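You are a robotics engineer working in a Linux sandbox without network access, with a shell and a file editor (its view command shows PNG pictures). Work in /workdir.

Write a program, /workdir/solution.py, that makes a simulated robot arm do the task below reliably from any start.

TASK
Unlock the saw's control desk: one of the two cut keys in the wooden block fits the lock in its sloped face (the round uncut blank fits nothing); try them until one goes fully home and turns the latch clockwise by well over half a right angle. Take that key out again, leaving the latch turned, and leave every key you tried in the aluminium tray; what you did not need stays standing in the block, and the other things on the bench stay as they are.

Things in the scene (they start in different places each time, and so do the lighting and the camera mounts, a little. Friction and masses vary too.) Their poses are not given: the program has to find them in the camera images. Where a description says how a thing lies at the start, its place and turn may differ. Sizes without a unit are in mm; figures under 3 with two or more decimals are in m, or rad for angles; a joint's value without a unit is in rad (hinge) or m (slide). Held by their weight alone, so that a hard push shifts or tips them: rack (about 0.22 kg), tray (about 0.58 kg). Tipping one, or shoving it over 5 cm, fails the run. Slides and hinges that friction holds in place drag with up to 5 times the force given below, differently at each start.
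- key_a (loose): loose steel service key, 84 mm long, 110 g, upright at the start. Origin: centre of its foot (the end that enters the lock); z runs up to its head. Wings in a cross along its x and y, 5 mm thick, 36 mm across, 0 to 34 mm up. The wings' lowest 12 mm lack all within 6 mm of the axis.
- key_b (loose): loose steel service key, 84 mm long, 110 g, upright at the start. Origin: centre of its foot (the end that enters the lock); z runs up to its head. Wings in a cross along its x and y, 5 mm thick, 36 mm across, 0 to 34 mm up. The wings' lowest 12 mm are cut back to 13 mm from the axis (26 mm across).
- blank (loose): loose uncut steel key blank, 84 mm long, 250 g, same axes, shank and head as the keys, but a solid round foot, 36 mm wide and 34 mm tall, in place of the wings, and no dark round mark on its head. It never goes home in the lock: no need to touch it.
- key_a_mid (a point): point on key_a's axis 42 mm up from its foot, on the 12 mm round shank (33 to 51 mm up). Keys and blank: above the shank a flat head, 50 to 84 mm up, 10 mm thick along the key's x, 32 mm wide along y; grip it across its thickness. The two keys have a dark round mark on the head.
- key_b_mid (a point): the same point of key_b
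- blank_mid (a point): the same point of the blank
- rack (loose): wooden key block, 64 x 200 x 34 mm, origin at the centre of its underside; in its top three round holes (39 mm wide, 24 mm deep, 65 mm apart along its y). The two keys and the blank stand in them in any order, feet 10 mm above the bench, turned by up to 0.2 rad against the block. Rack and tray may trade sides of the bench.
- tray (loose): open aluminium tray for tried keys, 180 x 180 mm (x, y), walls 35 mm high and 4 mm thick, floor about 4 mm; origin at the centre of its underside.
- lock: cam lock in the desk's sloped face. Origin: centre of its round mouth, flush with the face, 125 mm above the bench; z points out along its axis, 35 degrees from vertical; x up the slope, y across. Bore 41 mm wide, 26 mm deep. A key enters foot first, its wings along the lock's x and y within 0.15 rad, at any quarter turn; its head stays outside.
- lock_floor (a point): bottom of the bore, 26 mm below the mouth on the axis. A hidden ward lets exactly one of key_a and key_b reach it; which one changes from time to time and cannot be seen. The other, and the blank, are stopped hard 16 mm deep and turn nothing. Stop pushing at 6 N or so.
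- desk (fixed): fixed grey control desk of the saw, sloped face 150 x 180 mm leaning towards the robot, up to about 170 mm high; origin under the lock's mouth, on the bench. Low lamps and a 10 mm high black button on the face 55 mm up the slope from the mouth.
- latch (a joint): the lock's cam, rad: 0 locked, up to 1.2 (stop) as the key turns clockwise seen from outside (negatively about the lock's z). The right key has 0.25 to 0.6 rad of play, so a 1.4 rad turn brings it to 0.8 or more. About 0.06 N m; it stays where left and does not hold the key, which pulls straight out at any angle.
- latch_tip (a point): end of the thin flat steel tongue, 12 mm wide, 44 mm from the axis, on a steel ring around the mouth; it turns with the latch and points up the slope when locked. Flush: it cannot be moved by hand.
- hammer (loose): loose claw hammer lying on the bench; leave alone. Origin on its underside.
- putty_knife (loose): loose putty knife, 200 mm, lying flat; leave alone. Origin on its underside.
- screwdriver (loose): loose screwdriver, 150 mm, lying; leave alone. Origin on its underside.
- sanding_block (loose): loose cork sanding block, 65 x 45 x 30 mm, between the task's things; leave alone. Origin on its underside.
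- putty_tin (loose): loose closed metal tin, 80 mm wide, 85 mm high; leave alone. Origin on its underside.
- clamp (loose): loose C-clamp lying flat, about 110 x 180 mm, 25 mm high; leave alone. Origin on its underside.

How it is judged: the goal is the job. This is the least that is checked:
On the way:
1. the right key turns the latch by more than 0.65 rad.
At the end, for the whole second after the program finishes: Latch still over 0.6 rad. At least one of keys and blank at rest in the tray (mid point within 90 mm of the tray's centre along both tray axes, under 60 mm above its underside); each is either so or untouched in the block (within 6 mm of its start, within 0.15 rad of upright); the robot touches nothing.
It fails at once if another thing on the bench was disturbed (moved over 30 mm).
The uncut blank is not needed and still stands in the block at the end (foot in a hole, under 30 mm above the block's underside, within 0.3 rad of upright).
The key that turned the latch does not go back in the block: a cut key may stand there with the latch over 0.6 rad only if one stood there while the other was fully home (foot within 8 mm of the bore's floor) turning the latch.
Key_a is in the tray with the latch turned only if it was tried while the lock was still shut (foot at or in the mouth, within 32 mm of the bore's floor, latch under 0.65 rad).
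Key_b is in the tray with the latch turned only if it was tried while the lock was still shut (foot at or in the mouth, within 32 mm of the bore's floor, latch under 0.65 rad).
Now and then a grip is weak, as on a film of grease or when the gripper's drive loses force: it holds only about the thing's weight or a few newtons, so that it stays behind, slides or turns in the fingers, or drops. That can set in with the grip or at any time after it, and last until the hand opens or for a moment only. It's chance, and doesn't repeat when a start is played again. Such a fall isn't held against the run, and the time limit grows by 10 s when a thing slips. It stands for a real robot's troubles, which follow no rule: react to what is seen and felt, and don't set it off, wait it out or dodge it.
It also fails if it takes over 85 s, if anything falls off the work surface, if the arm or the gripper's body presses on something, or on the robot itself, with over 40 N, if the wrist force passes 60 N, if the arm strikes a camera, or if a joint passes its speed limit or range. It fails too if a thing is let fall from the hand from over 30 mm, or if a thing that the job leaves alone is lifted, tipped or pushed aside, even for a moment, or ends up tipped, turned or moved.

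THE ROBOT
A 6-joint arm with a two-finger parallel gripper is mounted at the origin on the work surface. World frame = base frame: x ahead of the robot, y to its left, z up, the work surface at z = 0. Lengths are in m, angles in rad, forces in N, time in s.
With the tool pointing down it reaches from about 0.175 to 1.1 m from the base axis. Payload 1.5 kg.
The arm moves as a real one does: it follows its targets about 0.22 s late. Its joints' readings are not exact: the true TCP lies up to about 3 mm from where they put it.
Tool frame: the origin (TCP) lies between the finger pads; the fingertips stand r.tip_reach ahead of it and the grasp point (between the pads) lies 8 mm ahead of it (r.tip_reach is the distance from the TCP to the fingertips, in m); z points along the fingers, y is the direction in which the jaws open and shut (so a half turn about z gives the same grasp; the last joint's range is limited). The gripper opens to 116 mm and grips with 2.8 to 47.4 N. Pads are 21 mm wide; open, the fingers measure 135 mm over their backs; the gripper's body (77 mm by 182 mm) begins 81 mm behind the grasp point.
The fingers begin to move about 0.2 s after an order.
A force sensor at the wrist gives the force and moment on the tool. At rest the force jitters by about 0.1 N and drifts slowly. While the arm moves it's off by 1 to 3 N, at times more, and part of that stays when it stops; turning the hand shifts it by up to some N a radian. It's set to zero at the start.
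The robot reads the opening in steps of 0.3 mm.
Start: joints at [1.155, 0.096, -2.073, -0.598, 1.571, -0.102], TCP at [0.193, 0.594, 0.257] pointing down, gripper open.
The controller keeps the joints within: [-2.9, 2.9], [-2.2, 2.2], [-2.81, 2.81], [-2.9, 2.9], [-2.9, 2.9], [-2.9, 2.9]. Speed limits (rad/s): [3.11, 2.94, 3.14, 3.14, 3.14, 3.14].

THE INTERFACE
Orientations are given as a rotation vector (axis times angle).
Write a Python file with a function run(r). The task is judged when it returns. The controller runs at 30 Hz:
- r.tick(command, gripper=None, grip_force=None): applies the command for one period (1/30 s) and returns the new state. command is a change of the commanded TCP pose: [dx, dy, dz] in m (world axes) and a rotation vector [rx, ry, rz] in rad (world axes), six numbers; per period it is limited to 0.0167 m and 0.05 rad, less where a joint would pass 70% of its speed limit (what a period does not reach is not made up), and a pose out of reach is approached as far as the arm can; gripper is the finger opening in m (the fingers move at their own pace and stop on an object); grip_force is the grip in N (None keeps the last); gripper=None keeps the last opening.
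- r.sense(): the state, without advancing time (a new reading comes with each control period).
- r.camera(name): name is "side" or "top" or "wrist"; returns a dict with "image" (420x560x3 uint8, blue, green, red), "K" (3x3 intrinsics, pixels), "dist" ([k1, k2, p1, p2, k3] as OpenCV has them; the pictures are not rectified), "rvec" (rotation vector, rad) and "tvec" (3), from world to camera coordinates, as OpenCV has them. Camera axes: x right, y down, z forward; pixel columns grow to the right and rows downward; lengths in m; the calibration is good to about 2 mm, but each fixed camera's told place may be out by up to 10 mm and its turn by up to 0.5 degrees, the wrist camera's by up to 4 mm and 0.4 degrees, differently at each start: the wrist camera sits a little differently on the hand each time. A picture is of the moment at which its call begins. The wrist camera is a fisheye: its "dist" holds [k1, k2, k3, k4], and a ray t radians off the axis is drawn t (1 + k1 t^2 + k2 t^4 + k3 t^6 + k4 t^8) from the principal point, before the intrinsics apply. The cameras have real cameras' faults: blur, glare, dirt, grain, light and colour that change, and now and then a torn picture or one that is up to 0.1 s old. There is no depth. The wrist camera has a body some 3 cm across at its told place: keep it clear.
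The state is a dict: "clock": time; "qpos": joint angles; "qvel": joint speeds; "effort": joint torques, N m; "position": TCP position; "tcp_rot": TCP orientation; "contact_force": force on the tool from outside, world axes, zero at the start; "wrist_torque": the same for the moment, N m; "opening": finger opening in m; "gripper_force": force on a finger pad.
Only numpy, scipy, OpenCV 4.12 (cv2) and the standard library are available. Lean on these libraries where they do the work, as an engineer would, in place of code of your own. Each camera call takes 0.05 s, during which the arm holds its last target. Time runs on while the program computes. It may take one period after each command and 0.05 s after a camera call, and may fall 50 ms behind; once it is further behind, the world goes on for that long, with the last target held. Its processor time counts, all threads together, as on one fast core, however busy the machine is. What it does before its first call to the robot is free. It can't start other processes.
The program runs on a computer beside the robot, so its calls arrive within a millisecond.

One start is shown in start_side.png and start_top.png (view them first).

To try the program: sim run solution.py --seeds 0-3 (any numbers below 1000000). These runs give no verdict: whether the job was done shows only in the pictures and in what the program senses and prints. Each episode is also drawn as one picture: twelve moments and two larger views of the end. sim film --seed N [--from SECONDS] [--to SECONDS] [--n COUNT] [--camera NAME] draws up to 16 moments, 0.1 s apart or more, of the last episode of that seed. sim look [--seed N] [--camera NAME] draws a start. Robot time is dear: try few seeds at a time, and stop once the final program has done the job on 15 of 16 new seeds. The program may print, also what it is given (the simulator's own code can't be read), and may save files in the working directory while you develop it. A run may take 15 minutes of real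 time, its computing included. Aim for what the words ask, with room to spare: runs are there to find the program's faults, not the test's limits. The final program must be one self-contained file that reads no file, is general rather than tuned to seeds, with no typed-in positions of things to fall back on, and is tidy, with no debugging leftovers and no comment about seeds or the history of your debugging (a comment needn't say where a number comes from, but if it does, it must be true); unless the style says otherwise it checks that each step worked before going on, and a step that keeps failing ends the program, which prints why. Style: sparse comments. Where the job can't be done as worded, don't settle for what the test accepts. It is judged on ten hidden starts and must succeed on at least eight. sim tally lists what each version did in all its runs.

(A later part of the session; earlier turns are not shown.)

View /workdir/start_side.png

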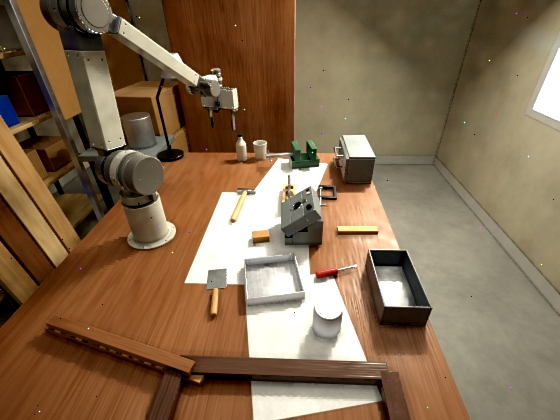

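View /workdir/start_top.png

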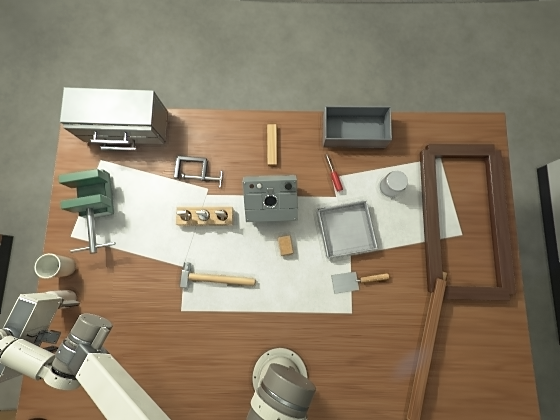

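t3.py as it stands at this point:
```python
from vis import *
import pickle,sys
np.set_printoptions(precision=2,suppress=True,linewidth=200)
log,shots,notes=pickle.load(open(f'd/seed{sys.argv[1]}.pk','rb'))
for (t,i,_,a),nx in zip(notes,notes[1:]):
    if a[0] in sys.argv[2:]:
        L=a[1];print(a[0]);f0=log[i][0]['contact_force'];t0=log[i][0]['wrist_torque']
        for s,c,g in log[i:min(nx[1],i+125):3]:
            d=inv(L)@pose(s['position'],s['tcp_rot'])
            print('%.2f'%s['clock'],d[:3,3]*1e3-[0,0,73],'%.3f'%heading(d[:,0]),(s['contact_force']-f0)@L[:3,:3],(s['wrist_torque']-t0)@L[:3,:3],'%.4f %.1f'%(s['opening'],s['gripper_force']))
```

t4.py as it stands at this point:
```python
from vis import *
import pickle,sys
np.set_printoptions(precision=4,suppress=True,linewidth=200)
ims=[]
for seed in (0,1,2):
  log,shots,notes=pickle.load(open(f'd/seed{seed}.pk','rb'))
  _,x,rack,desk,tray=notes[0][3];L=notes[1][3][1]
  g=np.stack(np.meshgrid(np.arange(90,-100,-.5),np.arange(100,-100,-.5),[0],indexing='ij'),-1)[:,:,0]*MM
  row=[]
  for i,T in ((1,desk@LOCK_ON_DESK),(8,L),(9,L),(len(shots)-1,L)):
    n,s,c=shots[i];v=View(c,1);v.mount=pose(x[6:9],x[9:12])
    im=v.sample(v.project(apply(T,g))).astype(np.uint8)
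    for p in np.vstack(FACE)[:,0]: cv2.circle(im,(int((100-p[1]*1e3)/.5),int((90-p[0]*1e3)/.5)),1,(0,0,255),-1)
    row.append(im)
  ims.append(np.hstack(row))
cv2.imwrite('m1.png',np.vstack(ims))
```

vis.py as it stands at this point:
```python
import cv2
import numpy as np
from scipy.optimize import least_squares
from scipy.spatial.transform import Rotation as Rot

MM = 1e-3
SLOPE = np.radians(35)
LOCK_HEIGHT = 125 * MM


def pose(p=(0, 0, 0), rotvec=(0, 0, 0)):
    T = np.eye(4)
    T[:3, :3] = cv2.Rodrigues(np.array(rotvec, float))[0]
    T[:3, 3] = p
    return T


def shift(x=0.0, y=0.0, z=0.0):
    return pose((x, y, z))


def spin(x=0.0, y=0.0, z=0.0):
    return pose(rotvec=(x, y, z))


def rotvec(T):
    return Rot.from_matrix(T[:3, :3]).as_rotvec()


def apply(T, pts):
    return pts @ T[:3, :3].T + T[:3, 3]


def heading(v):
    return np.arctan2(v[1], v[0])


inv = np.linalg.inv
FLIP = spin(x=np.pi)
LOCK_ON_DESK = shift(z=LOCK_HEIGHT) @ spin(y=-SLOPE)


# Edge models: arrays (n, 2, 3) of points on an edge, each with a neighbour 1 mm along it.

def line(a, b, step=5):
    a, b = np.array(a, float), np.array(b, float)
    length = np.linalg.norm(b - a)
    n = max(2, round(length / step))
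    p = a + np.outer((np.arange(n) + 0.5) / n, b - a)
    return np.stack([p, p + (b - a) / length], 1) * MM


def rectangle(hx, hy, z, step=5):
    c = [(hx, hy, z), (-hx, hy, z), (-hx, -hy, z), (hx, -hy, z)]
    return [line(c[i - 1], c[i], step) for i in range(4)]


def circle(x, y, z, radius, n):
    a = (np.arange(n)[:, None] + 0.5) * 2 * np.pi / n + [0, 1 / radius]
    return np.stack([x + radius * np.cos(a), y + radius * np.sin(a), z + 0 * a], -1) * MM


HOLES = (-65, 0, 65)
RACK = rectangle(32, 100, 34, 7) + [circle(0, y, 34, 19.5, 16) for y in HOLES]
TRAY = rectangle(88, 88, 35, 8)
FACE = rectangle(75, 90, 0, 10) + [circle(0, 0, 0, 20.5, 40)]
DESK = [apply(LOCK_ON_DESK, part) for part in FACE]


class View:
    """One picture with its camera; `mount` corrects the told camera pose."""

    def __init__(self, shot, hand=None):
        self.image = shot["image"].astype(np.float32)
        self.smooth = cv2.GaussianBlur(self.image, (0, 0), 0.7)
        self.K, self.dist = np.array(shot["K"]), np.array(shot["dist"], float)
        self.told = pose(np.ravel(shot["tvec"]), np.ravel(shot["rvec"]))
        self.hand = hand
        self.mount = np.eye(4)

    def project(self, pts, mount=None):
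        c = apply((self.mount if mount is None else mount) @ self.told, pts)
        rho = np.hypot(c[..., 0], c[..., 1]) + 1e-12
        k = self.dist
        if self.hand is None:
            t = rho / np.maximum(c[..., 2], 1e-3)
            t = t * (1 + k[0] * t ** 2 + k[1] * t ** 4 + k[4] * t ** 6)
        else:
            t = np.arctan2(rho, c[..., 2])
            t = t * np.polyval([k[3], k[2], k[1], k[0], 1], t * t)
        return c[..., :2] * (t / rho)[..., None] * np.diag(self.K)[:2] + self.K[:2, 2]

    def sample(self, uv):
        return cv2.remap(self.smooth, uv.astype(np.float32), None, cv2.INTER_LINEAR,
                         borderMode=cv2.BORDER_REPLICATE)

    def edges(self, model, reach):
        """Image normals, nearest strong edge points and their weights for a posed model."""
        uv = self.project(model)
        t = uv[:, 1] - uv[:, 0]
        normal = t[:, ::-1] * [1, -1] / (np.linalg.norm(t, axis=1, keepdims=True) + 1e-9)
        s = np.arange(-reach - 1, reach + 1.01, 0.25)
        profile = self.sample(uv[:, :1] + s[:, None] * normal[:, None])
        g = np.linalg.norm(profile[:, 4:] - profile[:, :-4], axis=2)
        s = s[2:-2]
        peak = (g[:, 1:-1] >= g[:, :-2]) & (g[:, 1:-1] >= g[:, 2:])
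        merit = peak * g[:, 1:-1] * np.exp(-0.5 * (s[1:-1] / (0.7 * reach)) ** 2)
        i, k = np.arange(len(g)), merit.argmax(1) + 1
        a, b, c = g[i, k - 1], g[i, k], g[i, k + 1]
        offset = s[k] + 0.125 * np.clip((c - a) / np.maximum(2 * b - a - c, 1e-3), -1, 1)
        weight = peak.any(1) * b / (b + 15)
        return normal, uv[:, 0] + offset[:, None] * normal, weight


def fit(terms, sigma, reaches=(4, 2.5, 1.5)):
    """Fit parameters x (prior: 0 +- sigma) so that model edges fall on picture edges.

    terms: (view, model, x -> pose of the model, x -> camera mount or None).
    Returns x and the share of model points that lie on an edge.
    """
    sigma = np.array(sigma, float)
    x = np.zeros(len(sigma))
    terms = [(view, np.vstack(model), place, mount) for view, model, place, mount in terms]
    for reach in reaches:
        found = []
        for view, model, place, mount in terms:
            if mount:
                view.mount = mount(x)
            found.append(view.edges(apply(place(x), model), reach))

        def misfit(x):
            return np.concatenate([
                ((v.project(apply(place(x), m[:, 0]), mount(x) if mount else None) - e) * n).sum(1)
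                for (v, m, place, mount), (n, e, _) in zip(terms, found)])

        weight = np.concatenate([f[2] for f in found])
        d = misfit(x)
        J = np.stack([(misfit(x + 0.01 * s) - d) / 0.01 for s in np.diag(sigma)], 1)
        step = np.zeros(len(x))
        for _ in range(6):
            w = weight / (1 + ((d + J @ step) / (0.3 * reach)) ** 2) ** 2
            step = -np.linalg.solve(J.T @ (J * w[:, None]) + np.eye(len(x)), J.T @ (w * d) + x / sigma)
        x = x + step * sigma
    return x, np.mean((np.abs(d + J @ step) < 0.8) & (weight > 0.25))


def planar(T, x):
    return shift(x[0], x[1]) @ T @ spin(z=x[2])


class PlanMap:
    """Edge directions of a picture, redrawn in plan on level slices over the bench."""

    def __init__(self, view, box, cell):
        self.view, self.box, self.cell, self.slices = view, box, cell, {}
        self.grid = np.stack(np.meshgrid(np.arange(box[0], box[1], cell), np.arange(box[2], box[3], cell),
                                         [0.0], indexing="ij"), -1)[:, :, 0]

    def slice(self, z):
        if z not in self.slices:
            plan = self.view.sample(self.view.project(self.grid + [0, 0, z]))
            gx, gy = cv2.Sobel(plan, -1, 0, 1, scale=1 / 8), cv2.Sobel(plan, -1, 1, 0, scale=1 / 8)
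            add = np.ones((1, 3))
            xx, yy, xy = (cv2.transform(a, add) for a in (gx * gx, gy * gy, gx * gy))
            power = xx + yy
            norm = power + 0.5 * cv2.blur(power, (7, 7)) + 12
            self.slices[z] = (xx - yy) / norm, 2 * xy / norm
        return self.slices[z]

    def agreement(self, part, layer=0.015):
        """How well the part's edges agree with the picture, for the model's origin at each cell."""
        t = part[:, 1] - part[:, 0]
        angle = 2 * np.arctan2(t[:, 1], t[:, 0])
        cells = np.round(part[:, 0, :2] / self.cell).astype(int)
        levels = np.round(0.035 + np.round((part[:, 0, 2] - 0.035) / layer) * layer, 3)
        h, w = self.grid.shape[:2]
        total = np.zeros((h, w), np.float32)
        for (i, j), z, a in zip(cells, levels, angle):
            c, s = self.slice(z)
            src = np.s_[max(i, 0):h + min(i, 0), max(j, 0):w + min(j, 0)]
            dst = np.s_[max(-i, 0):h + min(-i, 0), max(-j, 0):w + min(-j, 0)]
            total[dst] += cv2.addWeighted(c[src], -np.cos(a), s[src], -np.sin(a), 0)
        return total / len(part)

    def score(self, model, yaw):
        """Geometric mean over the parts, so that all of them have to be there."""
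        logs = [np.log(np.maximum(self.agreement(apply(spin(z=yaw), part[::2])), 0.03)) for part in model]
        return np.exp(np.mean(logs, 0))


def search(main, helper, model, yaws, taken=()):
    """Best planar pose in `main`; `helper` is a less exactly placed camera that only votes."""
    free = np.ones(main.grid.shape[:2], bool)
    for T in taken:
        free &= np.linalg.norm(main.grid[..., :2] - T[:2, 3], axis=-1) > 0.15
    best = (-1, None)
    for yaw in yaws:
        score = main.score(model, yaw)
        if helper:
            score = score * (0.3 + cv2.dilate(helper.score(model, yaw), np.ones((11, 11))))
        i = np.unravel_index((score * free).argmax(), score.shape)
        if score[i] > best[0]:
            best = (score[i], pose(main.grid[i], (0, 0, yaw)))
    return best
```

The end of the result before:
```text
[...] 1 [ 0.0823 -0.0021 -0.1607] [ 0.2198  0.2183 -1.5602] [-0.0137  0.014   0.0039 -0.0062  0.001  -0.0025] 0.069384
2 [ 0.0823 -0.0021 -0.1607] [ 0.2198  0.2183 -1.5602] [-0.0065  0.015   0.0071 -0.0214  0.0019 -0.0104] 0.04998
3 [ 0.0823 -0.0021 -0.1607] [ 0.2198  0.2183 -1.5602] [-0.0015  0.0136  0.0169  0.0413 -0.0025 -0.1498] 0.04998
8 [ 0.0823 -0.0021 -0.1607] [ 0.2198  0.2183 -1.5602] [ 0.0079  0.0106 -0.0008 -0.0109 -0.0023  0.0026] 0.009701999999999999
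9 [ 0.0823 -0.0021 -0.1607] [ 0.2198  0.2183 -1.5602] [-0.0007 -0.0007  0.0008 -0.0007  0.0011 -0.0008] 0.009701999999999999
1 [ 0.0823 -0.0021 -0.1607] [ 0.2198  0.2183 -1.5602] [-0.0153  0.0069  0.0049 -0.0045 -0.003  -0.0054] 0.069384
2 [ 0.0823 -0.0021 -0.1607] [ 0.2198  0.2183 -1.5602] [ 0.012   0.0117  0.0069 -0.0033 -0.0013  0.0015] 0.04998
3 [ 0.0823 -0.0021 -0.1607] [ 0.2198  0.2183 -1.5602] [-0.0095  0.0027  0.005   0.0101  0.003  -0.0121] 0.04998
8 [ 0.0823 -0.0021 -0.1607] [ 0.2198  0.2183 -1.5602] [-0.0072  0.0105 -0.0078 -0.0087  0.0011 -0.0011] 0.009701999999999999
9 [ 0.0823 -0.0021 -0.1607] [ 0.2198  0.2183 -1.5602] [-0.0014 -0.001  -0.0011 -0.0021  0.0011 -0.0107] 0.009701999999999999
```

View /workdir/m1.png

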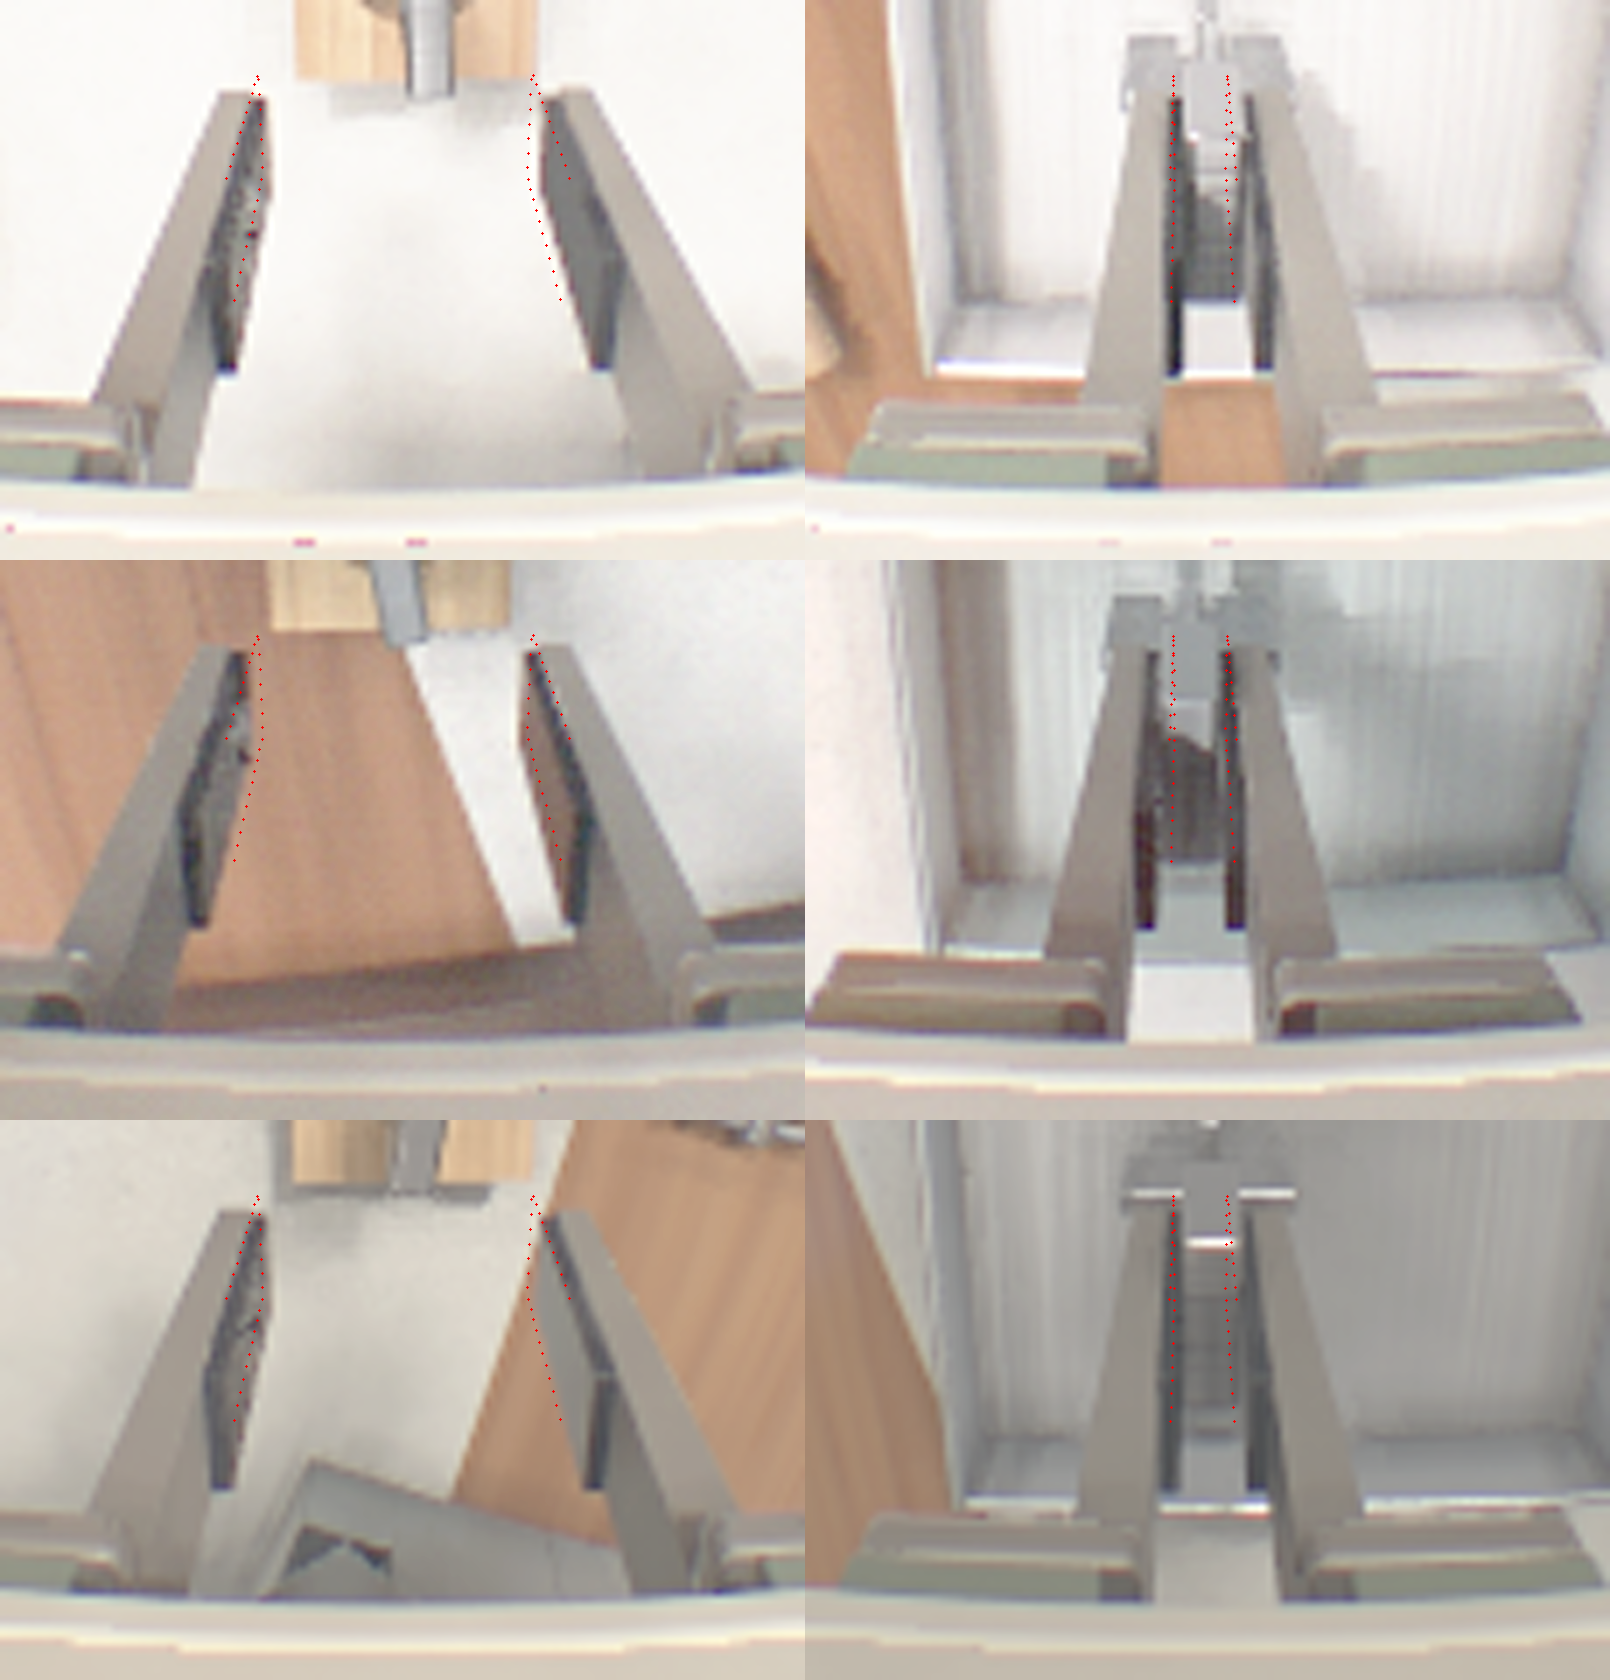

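```bash
cd /workdir; cat > t6.py <<'E'
from vis import *
import pickle,glob
np.set_printoptions(precision=2,suppress=True,linewidth=200)
groups=[]
for seed in (0,1,2):
  log,shots,notes=pickle.load(open(f'd/seed{seed}.pk','rb'))
  groups.append([(shots[i][1],shots[i][2]) for i in (2,3,4,5,13,14,24)])
sh,_=pickle.load(open('d/p1.pk','rb'));groups[0]+=sh[:6]
for f in sorted(glob.glob('d/s_*')):
  s,w,_,_=pickle.load(open(f,'rb'));groups.append([(s,w)])
groups=[[(View(c,pose(s['position'],s['tcp_rot'])),s['opening']*500) for s,c in g] for g in groups]
def L(a,b,n):
  a,b=np.array(a,float),np.array(b,float);p=a+np.outer((np.arange(n)+.5)/n,b-a);return np.stack([p,p+(b-a)/np.linalg.norm(b-a)],1)*MM
def model(g,o):
  xt,t1,xb,t2,xi,xi2=g
  return np.vstack([np.vstack([L((xt,s*(o+t1),19),(xb,s*(o+t2),-40),14),L((xt,s*(o+1),19),(xt,s*(o+t1-1),19),4),L((-xt,s*o,17),(-xi2,s*o,-25),10)]) for s in(-1,1)])
g=np.array([7.5,7.5,10.5,11,8,10.5]);M=np.zeros((len(groups),6));sig=np.array([2,2,2,4,4,4.])
for reach in (4,3,2,1.5,1.5):
  F=[]
  for gr,m in zip(groups,M):
    for v,o in gr:
      v.mount=pose(m[:3]*MM,m[3:]*MM);F.append(v.edges(apply(v.hand,model(g,o)),reach))
  def res(x):
    out=[];k=0
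    for gr,m in zip(groups,x[6:].reshape(-1,6)):
      for v,o in gr:
        n,e,w=F[k];k+=1
        out.append(((v.project(apply(v.hand,model(x[:6],o)[:,0]),pose(m[:3]*MM,m[3:]*MM))-e)*n).sum(1)*w/len(gr)**.25)
    return np.concatenate(out+[(x[6:].reshape(-1,6)/sig).ravel()*.15,(x[:6]-[7.5,7.5,10.5,11,8,10.5])*.05])
  r=least_squares(res,np.r_[g,M.ravel()],loss='cauchy',f_scale=.4,max_nfev=8);g=r.x[:6];M=r.x[6:].reshape(-1,6);print(g,np.median(abs(r.fun)))
print(M)
ims=[]
for gi,vi in ((0,1),(0,8),(2,0),(1,1),(4,0),(9,0)):
  v,o=groups[gi][vi]
  im=cv2.resize(v.image[215:295,200:365].astype(np.uint8),None,fx=5,fy=5,interpolation=cv2.INTER_CUBIC)
  for p in v.project(apply(v.hand,model(g,o)[:,0])): cv2.circle(im,(int((p[0]-200+.5)*5),int((p[1]-215+.5)*5)),1,(0,0,255),-1)
  ims.append(im)
cv2.imwrite('m1.png',np.vstack([np.hstack(ims[i:i+2]) for i in (0,2,4)]))
E
time python3 t6.py
```

View /workdir/m1.png

```text
[ 9.18  9.25  9.82 10.62  8.   10.43] 0.097950276290696
[ 9.61  9.16  9.83 10.59  8.    9.64] 0.07061416235415388
[ 9.68  9.14  9.89 10.56  8.    9.56] 0.06779758878020142
[ 9.62  9.14  9.84 10.6   8.    9.64] 0.06752165727935608
[ 9.62  9.16  9.86 10.58  8.    9.61] 0.06992161367789437
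[[ 2.45  2.92 -1.1   0.93 -3.38 -3.7 ]
 [-2.18  1.84 -0.67 -1.63  1.76 -0.59]
 [ 1.44  2.35  1.69 -3.61  1.03  4.12]
 [ 0.66 -1.1   2.48  1.84  0.65 -3.11]
 [ 2.08  0.92 -3.5   0.5  -2.5   8.24]
 [ 1.67 -2.92  1.38  1.18  0.44  0.67]
 [ 1.05  2.77  1.18 -0.97  3.65  5.51]
 [-1.23  0.41 -1.95 -2.69  3.57 -6.68]
 [-0.48  1.41 -0.52 -0.71  1.32  6.23]
 [ 2.15  0.76 -2.77 -2.77 -1.68 -3.46]
 [ 2.68  0.69 -1.05  1.72 -0.37  1.82]
 [ 1.53  2.52  2.54 -2.33  3.3   1.9 ]
 [-1.45  1.74  2.45 -1.71 -1.9  -1.04]]

real	0m13.132s
user	0m23.272s
sys	0m0.118s
```

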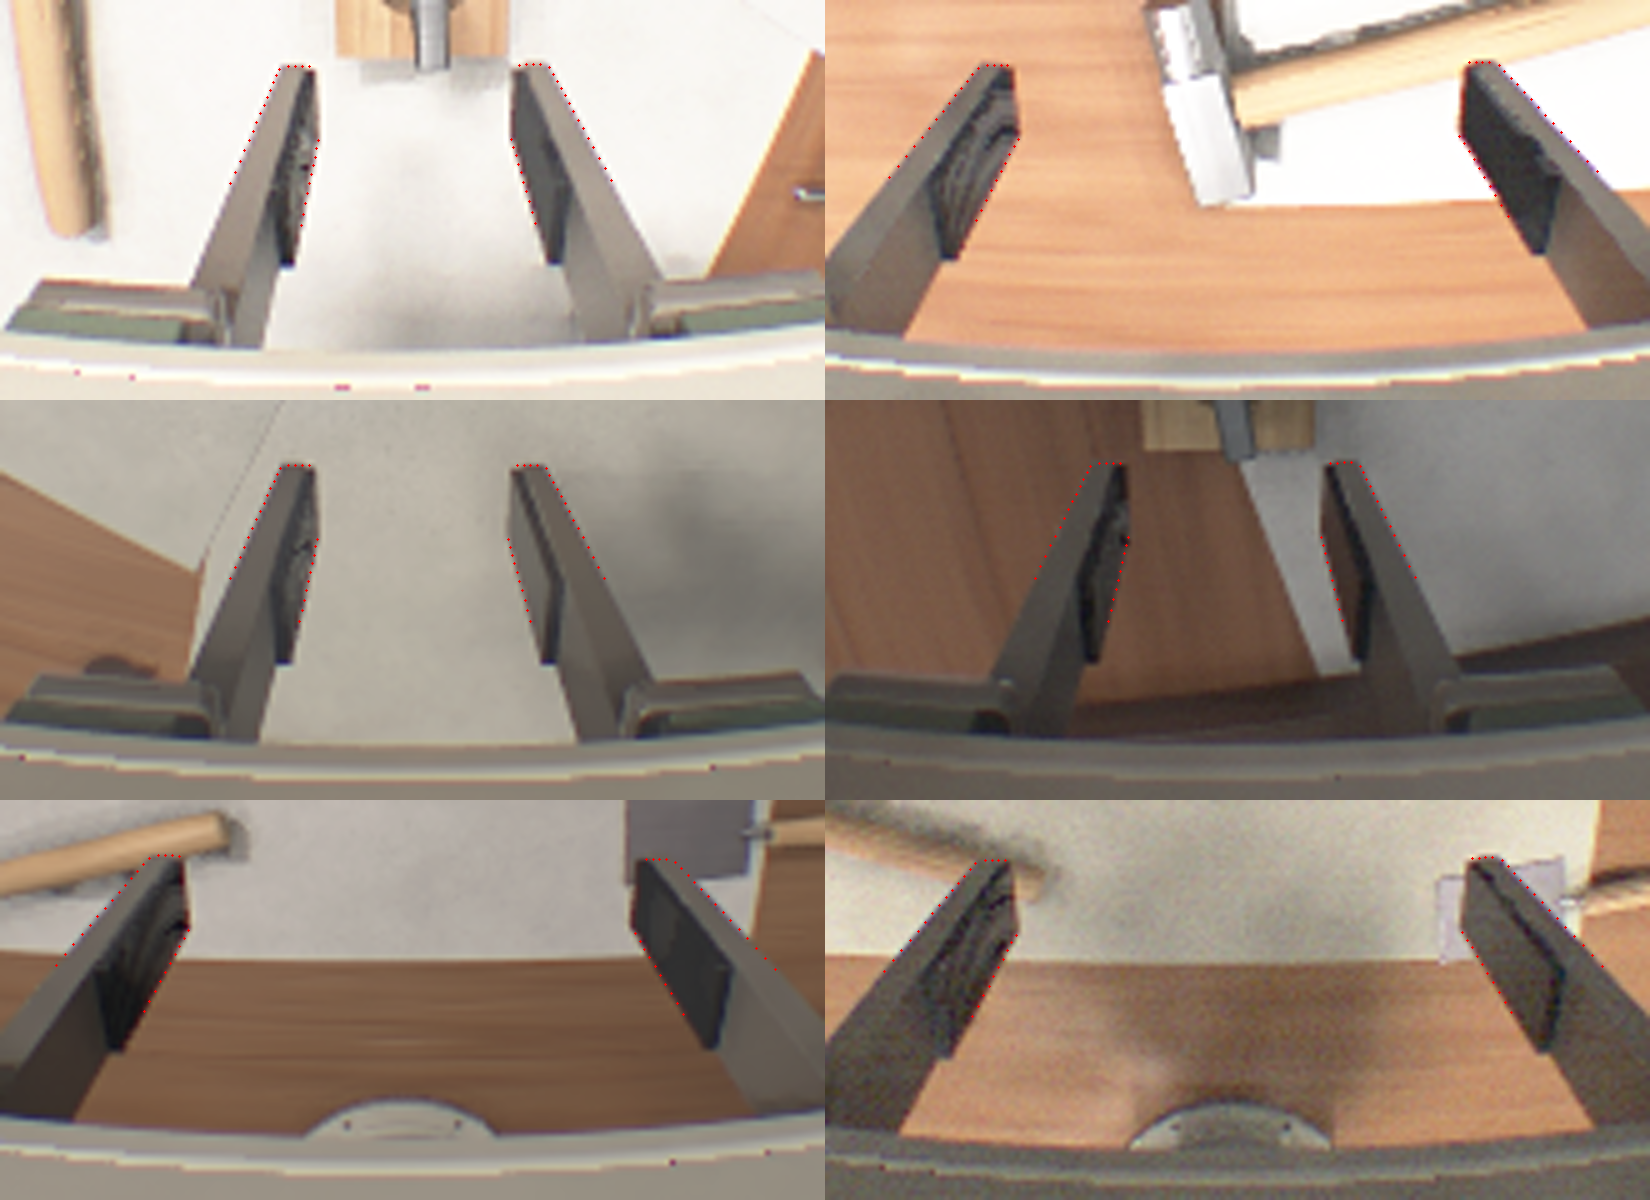

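```bash
cd /workdir; python3 t3.py 1 turn | awk 'NR%2==0'; cat > key.py <<'E'


def fingers(opening):
    """Outline of both fingers as the wrist camera sees them, in the tool frame."""
    o = opening / MM / 2
    return [edge for s in (-1, 1) for edge in (
        line((9.6, s * (o + 9.2), 19), (9.9, s * (o + 10.6), -40), 4),
        line((9.6, s * (o + 1), 19), (9.6, s * (o + 8), 19), 2),
        line((-9.6, s * o, 17), (-9.6, s * o, -25), 4))]


def box_edges(hx, hy, z0, z1):
    posts = [line((i * hx, j * hy, z0), (i * hx, j * hy, z1), 3) for i in (-1, 1) for j in (-1, 1)]
    return rectangle(hx, hy, z0, 2.5) + rectangle(hx, hy, z1, 2.5) + posts


KEY_BOXES = [(5, 16, 50, 84), (18, 2.5, 12, 34), (2.5, 18, 12, 34), (13, 2.5, 0, 12), (2.5, 13, 0, 12),
             (4.5, 4.5, 34, 50)]
KEY_EDGES = np.vstack([e for box in KEY_BOXES[:3] for e in box_edges(*box)])
KEY_EDGES = KEY_EDGES[(np.abs(KEY_EDGES[:, 0, 2] - 12 * MM) > 1e-6)]
FOOT_EDGES = np.vstack(rectangle(13, 2.5, 0, 2.5) + rectangle(2.5, 13, 0, 2.5))
KEY_EDGES = np.vstack([KEY_EDGES, FOOT_EDGES[np.abs(FOOT_EDGES[:, 0, :2]).max(1) > 6 * MM]])


def hidden(pts, eye, low, high):
    """Which points the box from low to high (mm) hides from the eye."""
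    ray = eye - pts + 1e-12
    a, b = (np.array(low) * MM - pts) / ray, (np.array(high) * MM - pts) / ray
    return np.minimum(np.maximum(a, b).min(1), 1) > np.maximum(np.minimum(a, b).max(1), 0)


def key_model(view, key, opening=None, above=0.0):
    """The edges of a key at pose `key` that the view can see; `above` cuts off its lower end."""
    eye = inv(view.mount @ view.told)[:3, 3]
    own = apply(inv(key), eye)
    side = 6 * np.array([-own[1], own[0]]) / np.hypot(own[0], own[1])
    edges = np.vstack([KEY_EDGES] + [line((*s, 35), (*s, 49), 3) for s in (side, -side)])
    pts = edges[:, 0]
    seen = pts[:, 2] >= above
    for hx, hy, z0, z1 in KEY_BOXES:
        seen &= ~hidden(pts, own, (0.1 - hx, 0.1 - hy, z0 + 0.1), (hx - 0.1, hy - 0.1, z1 - 0.1))
    if opening is not None:
        o = opening / MM / 2
        pts, eye = apply(inv(view.hand) @ key, pts), apply(inv(view.hand), eye)
        seen &= ~hidden(pts, eye, (-11, o - 1, -90), (11, o + 11, 21))
        seen &= ~hidden(pts, eye, (-11, -o - 11, -90), (11, 1 - o, 21))
    return edges[seen]


def edge_strength(view, model):
    """For each point of a posed model, how clearly (0 to 1) an edge runs along it."""
    uv = view.project(model)
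    t = uv[:, 1] - uv[:, 0]
    t /= np.linalg.norm(t, axis=1, keepdims=True) + 1e-9
    n = t[:, ::-1] * [1, -1]
    c = view.sample(uv[:, :1] + 0.7 * np.stack([n, -n, t, -t], 1))
    across, along = np.linalg.norm(c[:, 0] - c[:, 1], axis=1), np.linalg.norm(c[:, 2] - c[:, 3], axis=1)
    return np.maximum(across - along, 0) / (across + 0.08 * c.mean((1, 2)) + 4)


def mount_of(x):
    return pose(x[:3], x[3:6])
E
cat > t7.py <<'E'
exec(open('vis.py').read()+open('key.py').read())
import pickle
np.set_printoptions(precision=1,suppress=True,linewidth=200)
Q=spin(z=np.pi/2)@FLIP
ims=[]
for seed in (0,1,2):
  log,shots,notes=pickle.load(open(f'd/seed{seed}.pk','rb'))
  V=[View(c,pose(s['position'],s['tcp_rot'])) for n,s,c in shots];O=[s['opening'] for n,s,c in shots]
  x,q=fit([(V[i],fingers(O[i]),lambda x,i=i:V[i].hand,mount_of) for i in (2,3,4)],[.002]*3+[.004]*3,(4,3,2,1.5));print(x*1e3,q)
  for v in V:v.mount=mount_of(x)
  _,_,rack,desk,tray=notes[0][3]
  for i,j in((5,range(6,13)),(15,range(16,21))):
    for ii in (3,i-1,i):
      x,q=fit([(V[ii],RACK,lambda x:shift(z=x[3])@planar(rack,x),None)],[.005,.005,.03,.003]);print('  rack',ii,x*1e3,q)
    R=shift(z=x[3])@planar(rack,x)
    y=min(HOLES,key=lambda y:abs(y*MM-(inv(R)@V[i].hand)[1,3]));K=R@shift(0,y*MM,.01)
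    yaw=max(np.arange(-.3,.3,.04),key=lambda a:edge_strength(V[i],apply(K@spin(z=a),key_model(V[i],K@spin(z=a),O[i],.025))).mean());K=K@spin(z=yaw)
    m=key_model(V[i],K,O[i],.025)
    x,q=fit([(V[i],[m],lambda x:planar(K,x),None)],[.002,.002,.1],(2.5,1.5,1.5));print(' key',yaw,x*1e3,q,'in hand',(inv(V[i].hand)@K)[:3,3]*1e3)
    def draw(v,pts):
      im=cv2.resize(v.image[200:270,255:310].astype(np.uint8),None,fx=5,fy=5,interpolation=cv2.INTER_CUBIC)
      for p in v.project(pts): cv2.circle(im,(int((p[0]-255+.5)*5),int((p[1]-200+.5)*5)),0,(0,0,255),-1)
      ims.append(im)
    draw(V[i],apply(planar(K,x),m[:,0]))
    g=(inv(V[i].hand)@K)[:3,3];Gr=shift(g[0],0,g[2])@inv(Q)
    S=np.arange(-15,31);tot=0
    for k in j:
      v=V[k];sc=[]
      for s in S:
        P=v.hand@shift(z=s*MM)@Gr;sc.append(edge_strength(v,apply(P,key_model(v,P,O[k]))).mean())
      sc=np.array(sc);b=S[sc.argmax()];print('    ',k,b,'%.2f %.2f'%(sc.max(),sc[abs(S-b)>4].max()))
      if k in (j[1],j[2]):draw(v,apply(v.hand@Gr,key_model(v,v.hand@Gr,O[k])[:,0]))
cv2.imwrite('m1.png',np.vstack([np.hstack(ims[i:i+6]) for i in (0,6,12)]))
E
python3 t7.py
```

View /workdir/m1.png

```text
35.79 [  1.29  -0.9  -26.46] 1.572 [0. 0. 0.] [0. 0. 0.] 0.0100 35.3
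35.99 [  1.83  -1.06 -26.4 ] 1.516 [ 6.13 -2.48 -7.16] [-0.53 -1.53  0.07] 0.0097 35.0
36.19 [  2.18  -1.14 -26.41] 1.371 [ 3.23 -1.29 -8.01] [-0.28 -1.    0.17] 0.0097 35.1
36.39 [  1.98  -0.97 -26.45] 1.199 [-2.89  1.02 -0.27] [0.82 0.84 0.28] 0.0100 35.7
36.59 [  1.92  -0.95 -26.46] 1.020 [-7.61  3.63  3.34] [1.06 1.42 0.28] 0.0100 35.9
36.79 [  1.92  -0.89 -26.46] 0.840 [-8.19  4.91  2.73] [1.36 1.58 0.28] 0.0100 36.0
36.99 [  2.11  -0.31 -26.5 ] 0.661 [-3.6   4.5   0.42] [1.27 0.65 0.27] 0.0100 35.5
37.19 [  2.22  -0.16 -26.49] 0.484 [-1.07  4.5  -2.4 ] [1.2  0.01 0.26] 0.0100 35.2
37.39 [  2.27  -0.14 -26.48] 0.367 [ 1.13  5.36 -3.61] [ 1.06 -0.38  0.26] 0.0100 35.1
37.59 [  2.29  -0.15 -26.47] 0.293 [ 2.11  4.   -4.19] [ 0.93 -0.62  0.27] 0.0100 35.0
37.79 [  2.33  -0.17 -26.45] 0.231 [ 1.81  2.63 -6.92] [ 0.8  -0.75  0.26] 0.0100 35.0
37.99 [  2.5    0.03 -26.41] 0.170 [  4.57   4.78 -10.53] [ 1.33 -1.58  0.22] 0.0100 35.0
38.19 [  2.6    0.31 -26.4 ] 0.110 [  5.01   5.64 -11.63] [ 1.6  -1.68  0.24] 0.0100 35.1
38.39 [  2.7   0.8 -26.4] 0.050 [ 4.79  5.71 -9.61] [ 1.69 -1.56  0.22] 0.0100 35.1
38.59 [  2.76   1.14 -26.41] -0.009 [ 4.36  6.98 -8.4 ] [ 1.97 -1.46  0.27] 0.0100 35.1
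38.79 [  2.78   1.29 -26.42] -0.069 [ 3.52  6.85 -5.88] [ 1.99 -1.28  0.34] 0.0100 35.2
38.99 [  2.76   1.25 -26.42] -0.129 [ 2.16  6.06 -6.04] [ 1.72 -1.16  0.36] 0.0100 35.1
39.19 [  2.73   1.16 -26.42] -0.189 [ 2.49  4.26 -6.58] [ 1.24 -1.07  0.39] 0.0100 35.1
39.39 [  2.72   0.99 -26.41] -0.249 [ 1.74  3.1  -6.66] [ 0.89 -1.2   0.38] 0.0100 35.1
39.59 [  2.71   0.89 -26.41] -0.286 [ 3.39  2.04 -8.02] [ 0.73 -1.41  0.37] 0.0100 35.0
[ 2.   2.4  0.3 -1.7  0.5 -0.5] 0.9583333333333334
  rack 3 [-0.2 -0.1  3.1  1.3] 0.8064516129032258
  rack 4 [-0.1 -0.3  4.1  0.6] 0.8306451612903226
  rack 5 [0.3 0.4 3.4 0.1] 0.782258064516129
 key 0.05999999999999983 [0.1 0.1 0. ] 0.831858407079646 in hand [-0.2  0.6 72.9]
     6 -2 0.41 0.39
     7 0 0.43 0.39
     8 -2 0.48 0.45
     9 -3 0.48 0.46
     10 -4 0.35 0.32
     11 1 0.46 0.45
     12 1 0.46 0.43
  rack 3 [-0.2 -0.1  3.1  1.3] 0.8064516129032258
  rack 14 [ -1.7  -0.9 -24.6   0.5] 0.8145161290322581
  rack 15 [ -1.3  -0.4 -20.4   0.1] 0.5161290322580645
 key 0.09999999999999981 [  0.1   0.1 -43.5] 0.7678571428571429 in hand [-0.4 -0.1 72.9]
     16 -1 0.37 0.37
     17 -1 0.36 0.34
     18 -6 0.47 0.45
     19 -7 0.46 0.43
     20 -7 0.35 0.33
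[-1.6  1.5  0.8 -0.8 -1.1  0.2] 0.9523809523809523
  rack 3 [-0.  -0.2 -2.5  0.4] 0.7983870967741935
  rack 4 [-0.   0.2 -0.7  1.1] 0.8467741935483871
  rack 5 [ 0.1 -0.3  1.9 -0.2] 0.7419354838709677
 key 0.1399999999999998 [ 0.2 -0.2 14.9] 0.816793893129771 in hand [-1.1  0.4 72. ]
     6 -2 0.44 0.42
     7 -4 0.41 0.39
     8 0 0.49 0.46
     9 -6 0.49 0.48
     10 -9 0.37 0.36
     11 1 0.47 0.44
     12 0 0.45 0.44
  rack 3 [-0.  -0.2 -2.5  0.4] 0.7983870967741935
  rack 14 [ -0.8   0.2 -13.5   0.3] 0.8225806451612904
  rack 15 [ -0.6  -0.2 -12.2   0.3] 0.5241935483870968
 key -0.10000000000000009 [ 0.2 -0.1 -7.2] 0.7862595419847328 in hand [-0.4  0.8 71.6]
     16 -1 0.44 0.43
     17 -1 0.43 0.41
     18 -1 0.44 0.43
     19 -7 0.45 0.42
     20 -7 0.34 0.33
[ 1.3  2.7  1.3 -1.4  0.8  0.1] 0.9821428571428571
  rack 3 [ 3.   4.1  1.7 -1.2] 0.8709677419354839
  rack 4 [  1.9   3.4 -15.1   0.6] 0.5645161290322581
  rack 5 [  0.1   2.8 -29.5   0.8] 0.5161290322580645
 key -0.3 [ 1.1  1.  -6.3] 0.3816793893129771 in hand [ 2.2 -1.2 72.2]
     6 -5 0.40 0.40
     7 1 0.36 0.34
     8 2 0.40 0.35
     9 3 0.38 0.35
     10 2 0.42 0.37
     11 3 0.38 0.36
     12 -1 0.30 0.29
  rack 3 [ 3.   4.1  1.7 -1.2] 0.8709677419354839
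  rack 14 [  0.3   4.3 -36.3  -1.5] 0.782258064516129
  rack 15 [-0.8  2.7  3.6 -0.2] 0.3548387096774194
 key -0.3 [  1.1  -0.1 -17.5] 0.5877862595419847 in hand [ 2.1  0.7 72. ]
     16 -5 0.34 0.32
     17 1 0.34 0.33
     18 4 0.41 0.36
     19 5 0.41 0.36
     20 4 0.46 0.40
```

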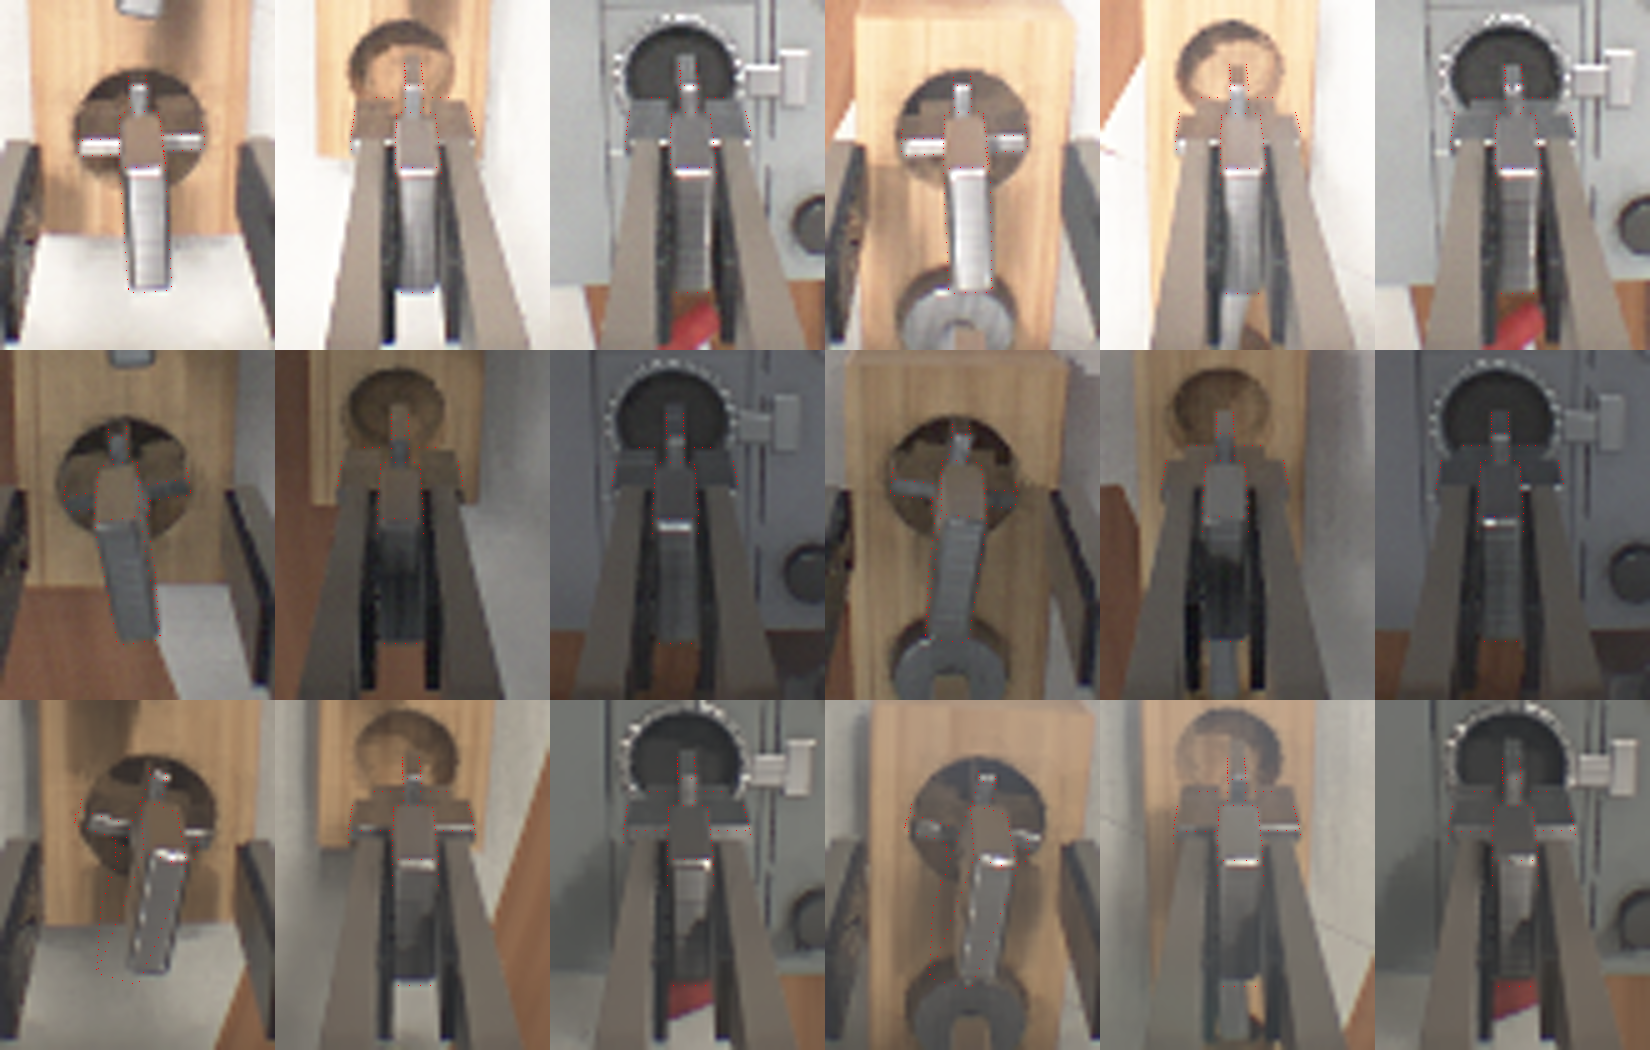

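```bash
cd /workdir; cat >> key.py <<'E'


def refine(view, model, T, span=0.018, turn=0.09):
    """Pose of a thing that stands on the bench near T, and the share of its edges seen."""
    x, y = T[:2, 3]
    plan = PlanMap(view, (x - 0.14, x + 0.14, y - 0.14, y + 0.14), 2 * MM)
    near = np.linalg.norm(plan.grid[..., :2] - [x, y], axis=-1) < span
    T = search(plan, None, model, heading(T[:, 0]) + np.linspace(-turn, turn, 7), near)[1]
    return polish(view, model, T)


def polish(view, model, T, reaches=(2.5, 1.5, 1.5)):
    def place(x):
        return shift(z=x[3]) @ planar(T, x)
    x, share = fit([(view, model, place, None)], (5 * MM, 5 * MM, 0.03, 2 * MM), reaches)
    return place(x), share
E
python3 - <<'E'
s=open('/workdir/vis.py').read()
s=s.replace("yaws, taken=()):","yaws, free):").replace('''    free = np.ones(main.grid.shape[:2], bool)
    for T in taken:
        free &= np.linalg.norm(main.grid[..., :2] - T[:2, 3], axis=-1) > 0.15
''','')
open('/workdir/vis.py','w').write(s)
E
cat > t7.py <<'E'
exec(open('vis.py').read()+open('key.py').read())
import pickle
np.set_printoptions(precision=1,suppress=True,linewidth=200)
Q=spin(z=np.pi/2)@FLIP
for seed in (0,1,2):
  log,shots,notes=pickle.load(open(f'd/seed{seed}.pk','rb'))
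  V=[View(c,pose(s['position'],s['tcp_rot'])) for n,s,c in shots];O=[s['opening'] for n,s,c in shots]
  x,q=fit([(V[i],fingers(O[i]),lambda x,i=i:V[i].hand,mount_of) for i in (2,3,4)],[.002]*3+[.004]*3,(4,3,2,1.5));print(x*1e3,q)
  for v in V:v.mount=mount_of(x)
  _,_,rack,desk,tray=notes[0][3]
  R,q=refine(V[3],RACK,rack);R2,q2=refine(V[2],RACK,rack);print('rack',(inv(R)@R2)[:3,3]*1e3,q,q2)
  L=notes[1][3][1]
  for i in (1,8,9,18,19,-1):
    D,q=refine(V[i],DESK,desk);print(' lock',i,(inv(L)@D@LOCK_ON_DESK)[:3,3]*1e3,'%.3f %.2f'%(heading(D[:,0]),q))
  for i,j in((5,range(6,13)),(15,range(16,21))):
    y=min(HOLES,key=lambda y:abs(y*MM-(inv(R)@V[i].hand)[1,3]));K=R@shift(0,y*MM,.01)
    yaw=max(np.arange(-.3,.3,.04),key=lambda a:edge_strength(V[i],apply(K@spin(z=a),key_model(V[i],K@spin(z=a),O[i],.025))).mean());K=K@spin(z=yaw)
    m=key_model(V[i],K,O[i],.025)
    x,q=fit([(V[i],[m],lambda x:planar(K,x),None)],[.002,.002,.1],(2.5,1.5,1.5));print(' key',yaw,x*1e3,q,'in hand',(inv(V[i].hand)@K)[:3,3]*1e3)
    g=(inv(V[i].hand)@K)[:3,3];Gr=shift(g[0],0,g[2])@inv(Q)
    S=np.arange(-15,31);tot=0
    for k in j:
      v=V[k];sc=[]
      for s in S:
        P=v.hand@shift(z=s*MM)@Gr;m=key_model(v,P,O[k]);m=m[abs(m[:,1,0]-m[:,0,0])>.9*MM];sc.append(edge_strength(v,apply(P,m)).mean())
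      sc=np.array(sc);b=S[sc.argmax()];print('    ',k,b,'%.2f %.2f'%(sc.max(),sc[abs(S-b)>4].max()),len(m))
      if k in j[1:3]:tot=tot+sc
    print((tot*50).astype(int))
E
python3 t7.py
```

```text
[ 2.   2.4  0.3 -1.7  0.5 -0.5] 0.9583333333333334
rack [ 0.9 -0.1 -1.1] 0.7983870967741935 0.8467741935483871
 lock 1 [0.2 2.3 1.8] -0.124 0.85
 lock 8 [-4.7  0.2  6.3] -0.037 0.50
 lock 9 [-2.   0.8  4.5] -0.058 0.48
 lock 18 [-4.8 -0.2  6.4] -0.036 0.47
 lock 19 [-3.7 -1.2  4.8] -0.037 0.50
 lock -1 [-4.  -0.9  6.3] -0.132 0.43
 key 0.01999999999999985 [ 0.5  0.5 37.8] 0.8392857142857143 in hand [-0.3 -0.  72.3]
     6 0 0.47 0.30 38
     7 1 0.32 0.19 38
     8 0 0.38 0.30 38
     9 -1 0.26 0.26 38
     10 5 0.23 0.21 38
     11 0 0.30 0.27 38
     12 1 0.33 0.21 38
[ 2  2  2  1  3  6  8 12 16 19 22 25 25 23 30 34 34 31 27 20 16  9  5  3  3  2  2  2  3  2  3  2  7  5  3  2  2  3  4  5  6  8 11 12 13 14]
 key 0.05999999999999983 [  0.4   0.1 -30.9] 0.7477477477477478 in hand [-0.1 -0.4 72.3]
     16 30 0.30 0.30 38
     17 0 0.26 0.16 38
     18 0 0.39 0.34 38
     19 -12 0.25 0.25 38
     20 4 0.28 0.25 38
[ 4  5  4  5  7  8 10 16 20 23 24 25 24 26 30 32 30 27 21 17 11  8  5  4  4  5  6  6  6  7  8  8 10  8  8  7  7  8  9  9 10 12 13 15 14 14]
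[-1.6  1.5  0.8 -0.8 -1.1  0.2] 0.9523809523809523
rack [0.1 0.5 0.1] 0.7983870967741935 0.8306451612903226
 lock 1 [-0.5  1.8  1.5] 0.204 0.74
 lock 8 [-4.2  1.4  4.8] 0.243 0.34
 lock 9 [-0.1  0.   1.6] 0.199 0.70
 lock 18 [-4.5  0.2  5.3] 0.237 0.30
 lock 19 [-0.1  0.2  1.5] 0.200 0.64
 lock -1 [-0.   0.1  2. ] 0.210 0.61
 key 0.1399999999999998 [ 0.5 -0.  15.1] 0.816793893129771 in hand [-1.1  0.1 71.6]
     6 0 0.48 0.35 40
     7 0 0.29 0.22 40
     8 0 0.37 0.22 40
     9 -10 0.22 0.22 40
     10 0 0.19 0.14 40
     11 1 0.31 0.16 40
     12 1 0.35 0.21 40
[ 6  5  3  3  4  8 11 14 18 21 21 22 25 28 31 32 31 28 22 14  8  5  4  3  3  3  4  4  4  4  4  4  4  4  4  4  3  3  4  5  7  9 12 14 16 17]
 key -0.10000000000000009 [  0.3  -0.1 -15. ] 0.7575757575757576 in hand [-0.3  0.7 71.6]
     16 1 0.38 0.26 40
     17 0 0.34 0.19 40
     18 1 0.35 0.17 40
     19 -12 0.21 0.17 40
     20 18 0.19 0.18 40
[ 5  4  4  4  3  1  4  7 10 14 17 19 21 26 32 34 32 30 23 17 11  6  4  2  2  3  4  5  5  4  4  4  6  9  9  8  7  7  6  6  7  7  8  9 12 14]
[ 1.3  2.7  1.3 -1.4  0.8  0.1] 0.9821428571428571
rack [-0.3 -0.4  0. ] 0.8790322580645161 0.8225806451612904
 lock 1 [-3.   2.4  1.3] -0.123 0.80
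 lock 8 [-3.1  4.   2.5] -0.105 0.60
 lock 9 [-2.8  3.8  1.6] -0.106 0.58
 lock 18 [-3.8  3.6  3. ] -0.113 0.65
 lock 19 [-3.   3.8  1.9] -0.108 0.58
 lock -1 [-4.8  5.4  4. ] -0.133 0.49
 key -0.18000000000000005 [-0.1  0.7 19. ] 0.7099236641221374 in hand [ 3.   4.  73.7]
     6 1 0.43 0.28 38
     7 1 0.33 0.26 38
     8 0 0.39 0.21 38
     9 0 0.43 0.24 38
     10 0 0.41 0.21 38
     11 0 0.36 0.22 38
     12 -4 0.32 0.29 38
[ 7  6  7  8  9  9 10  8  9  9 12 20 28 32 33 35 35 31 28 24 20 17 16 15 14 14 12 13 15 16 16 16 14 13 13 12 11  9  9  9  9  9  9 10 12 13]
 key -0.14000000000000007 [-0.2  0.  26.1] 0.6793893129770993 in hand [ 2.8  4.8 72.5]
     16 3 0.30 0.19 38
     17 3 0.31 0.22 38
     18 2 0.41 0.24 38
     19 3 0.45 0.23 38
     20 3 0.43 0.19 38
[ 6  7  7  6  6  5  7  7  8  9 12 12 12 16 22 26 30 35 35 32 28 23 18 14 14 12 11 11 10 13 15 15 14 13 11  9  8  6  5  3  2  2  3  4  6  8]
```

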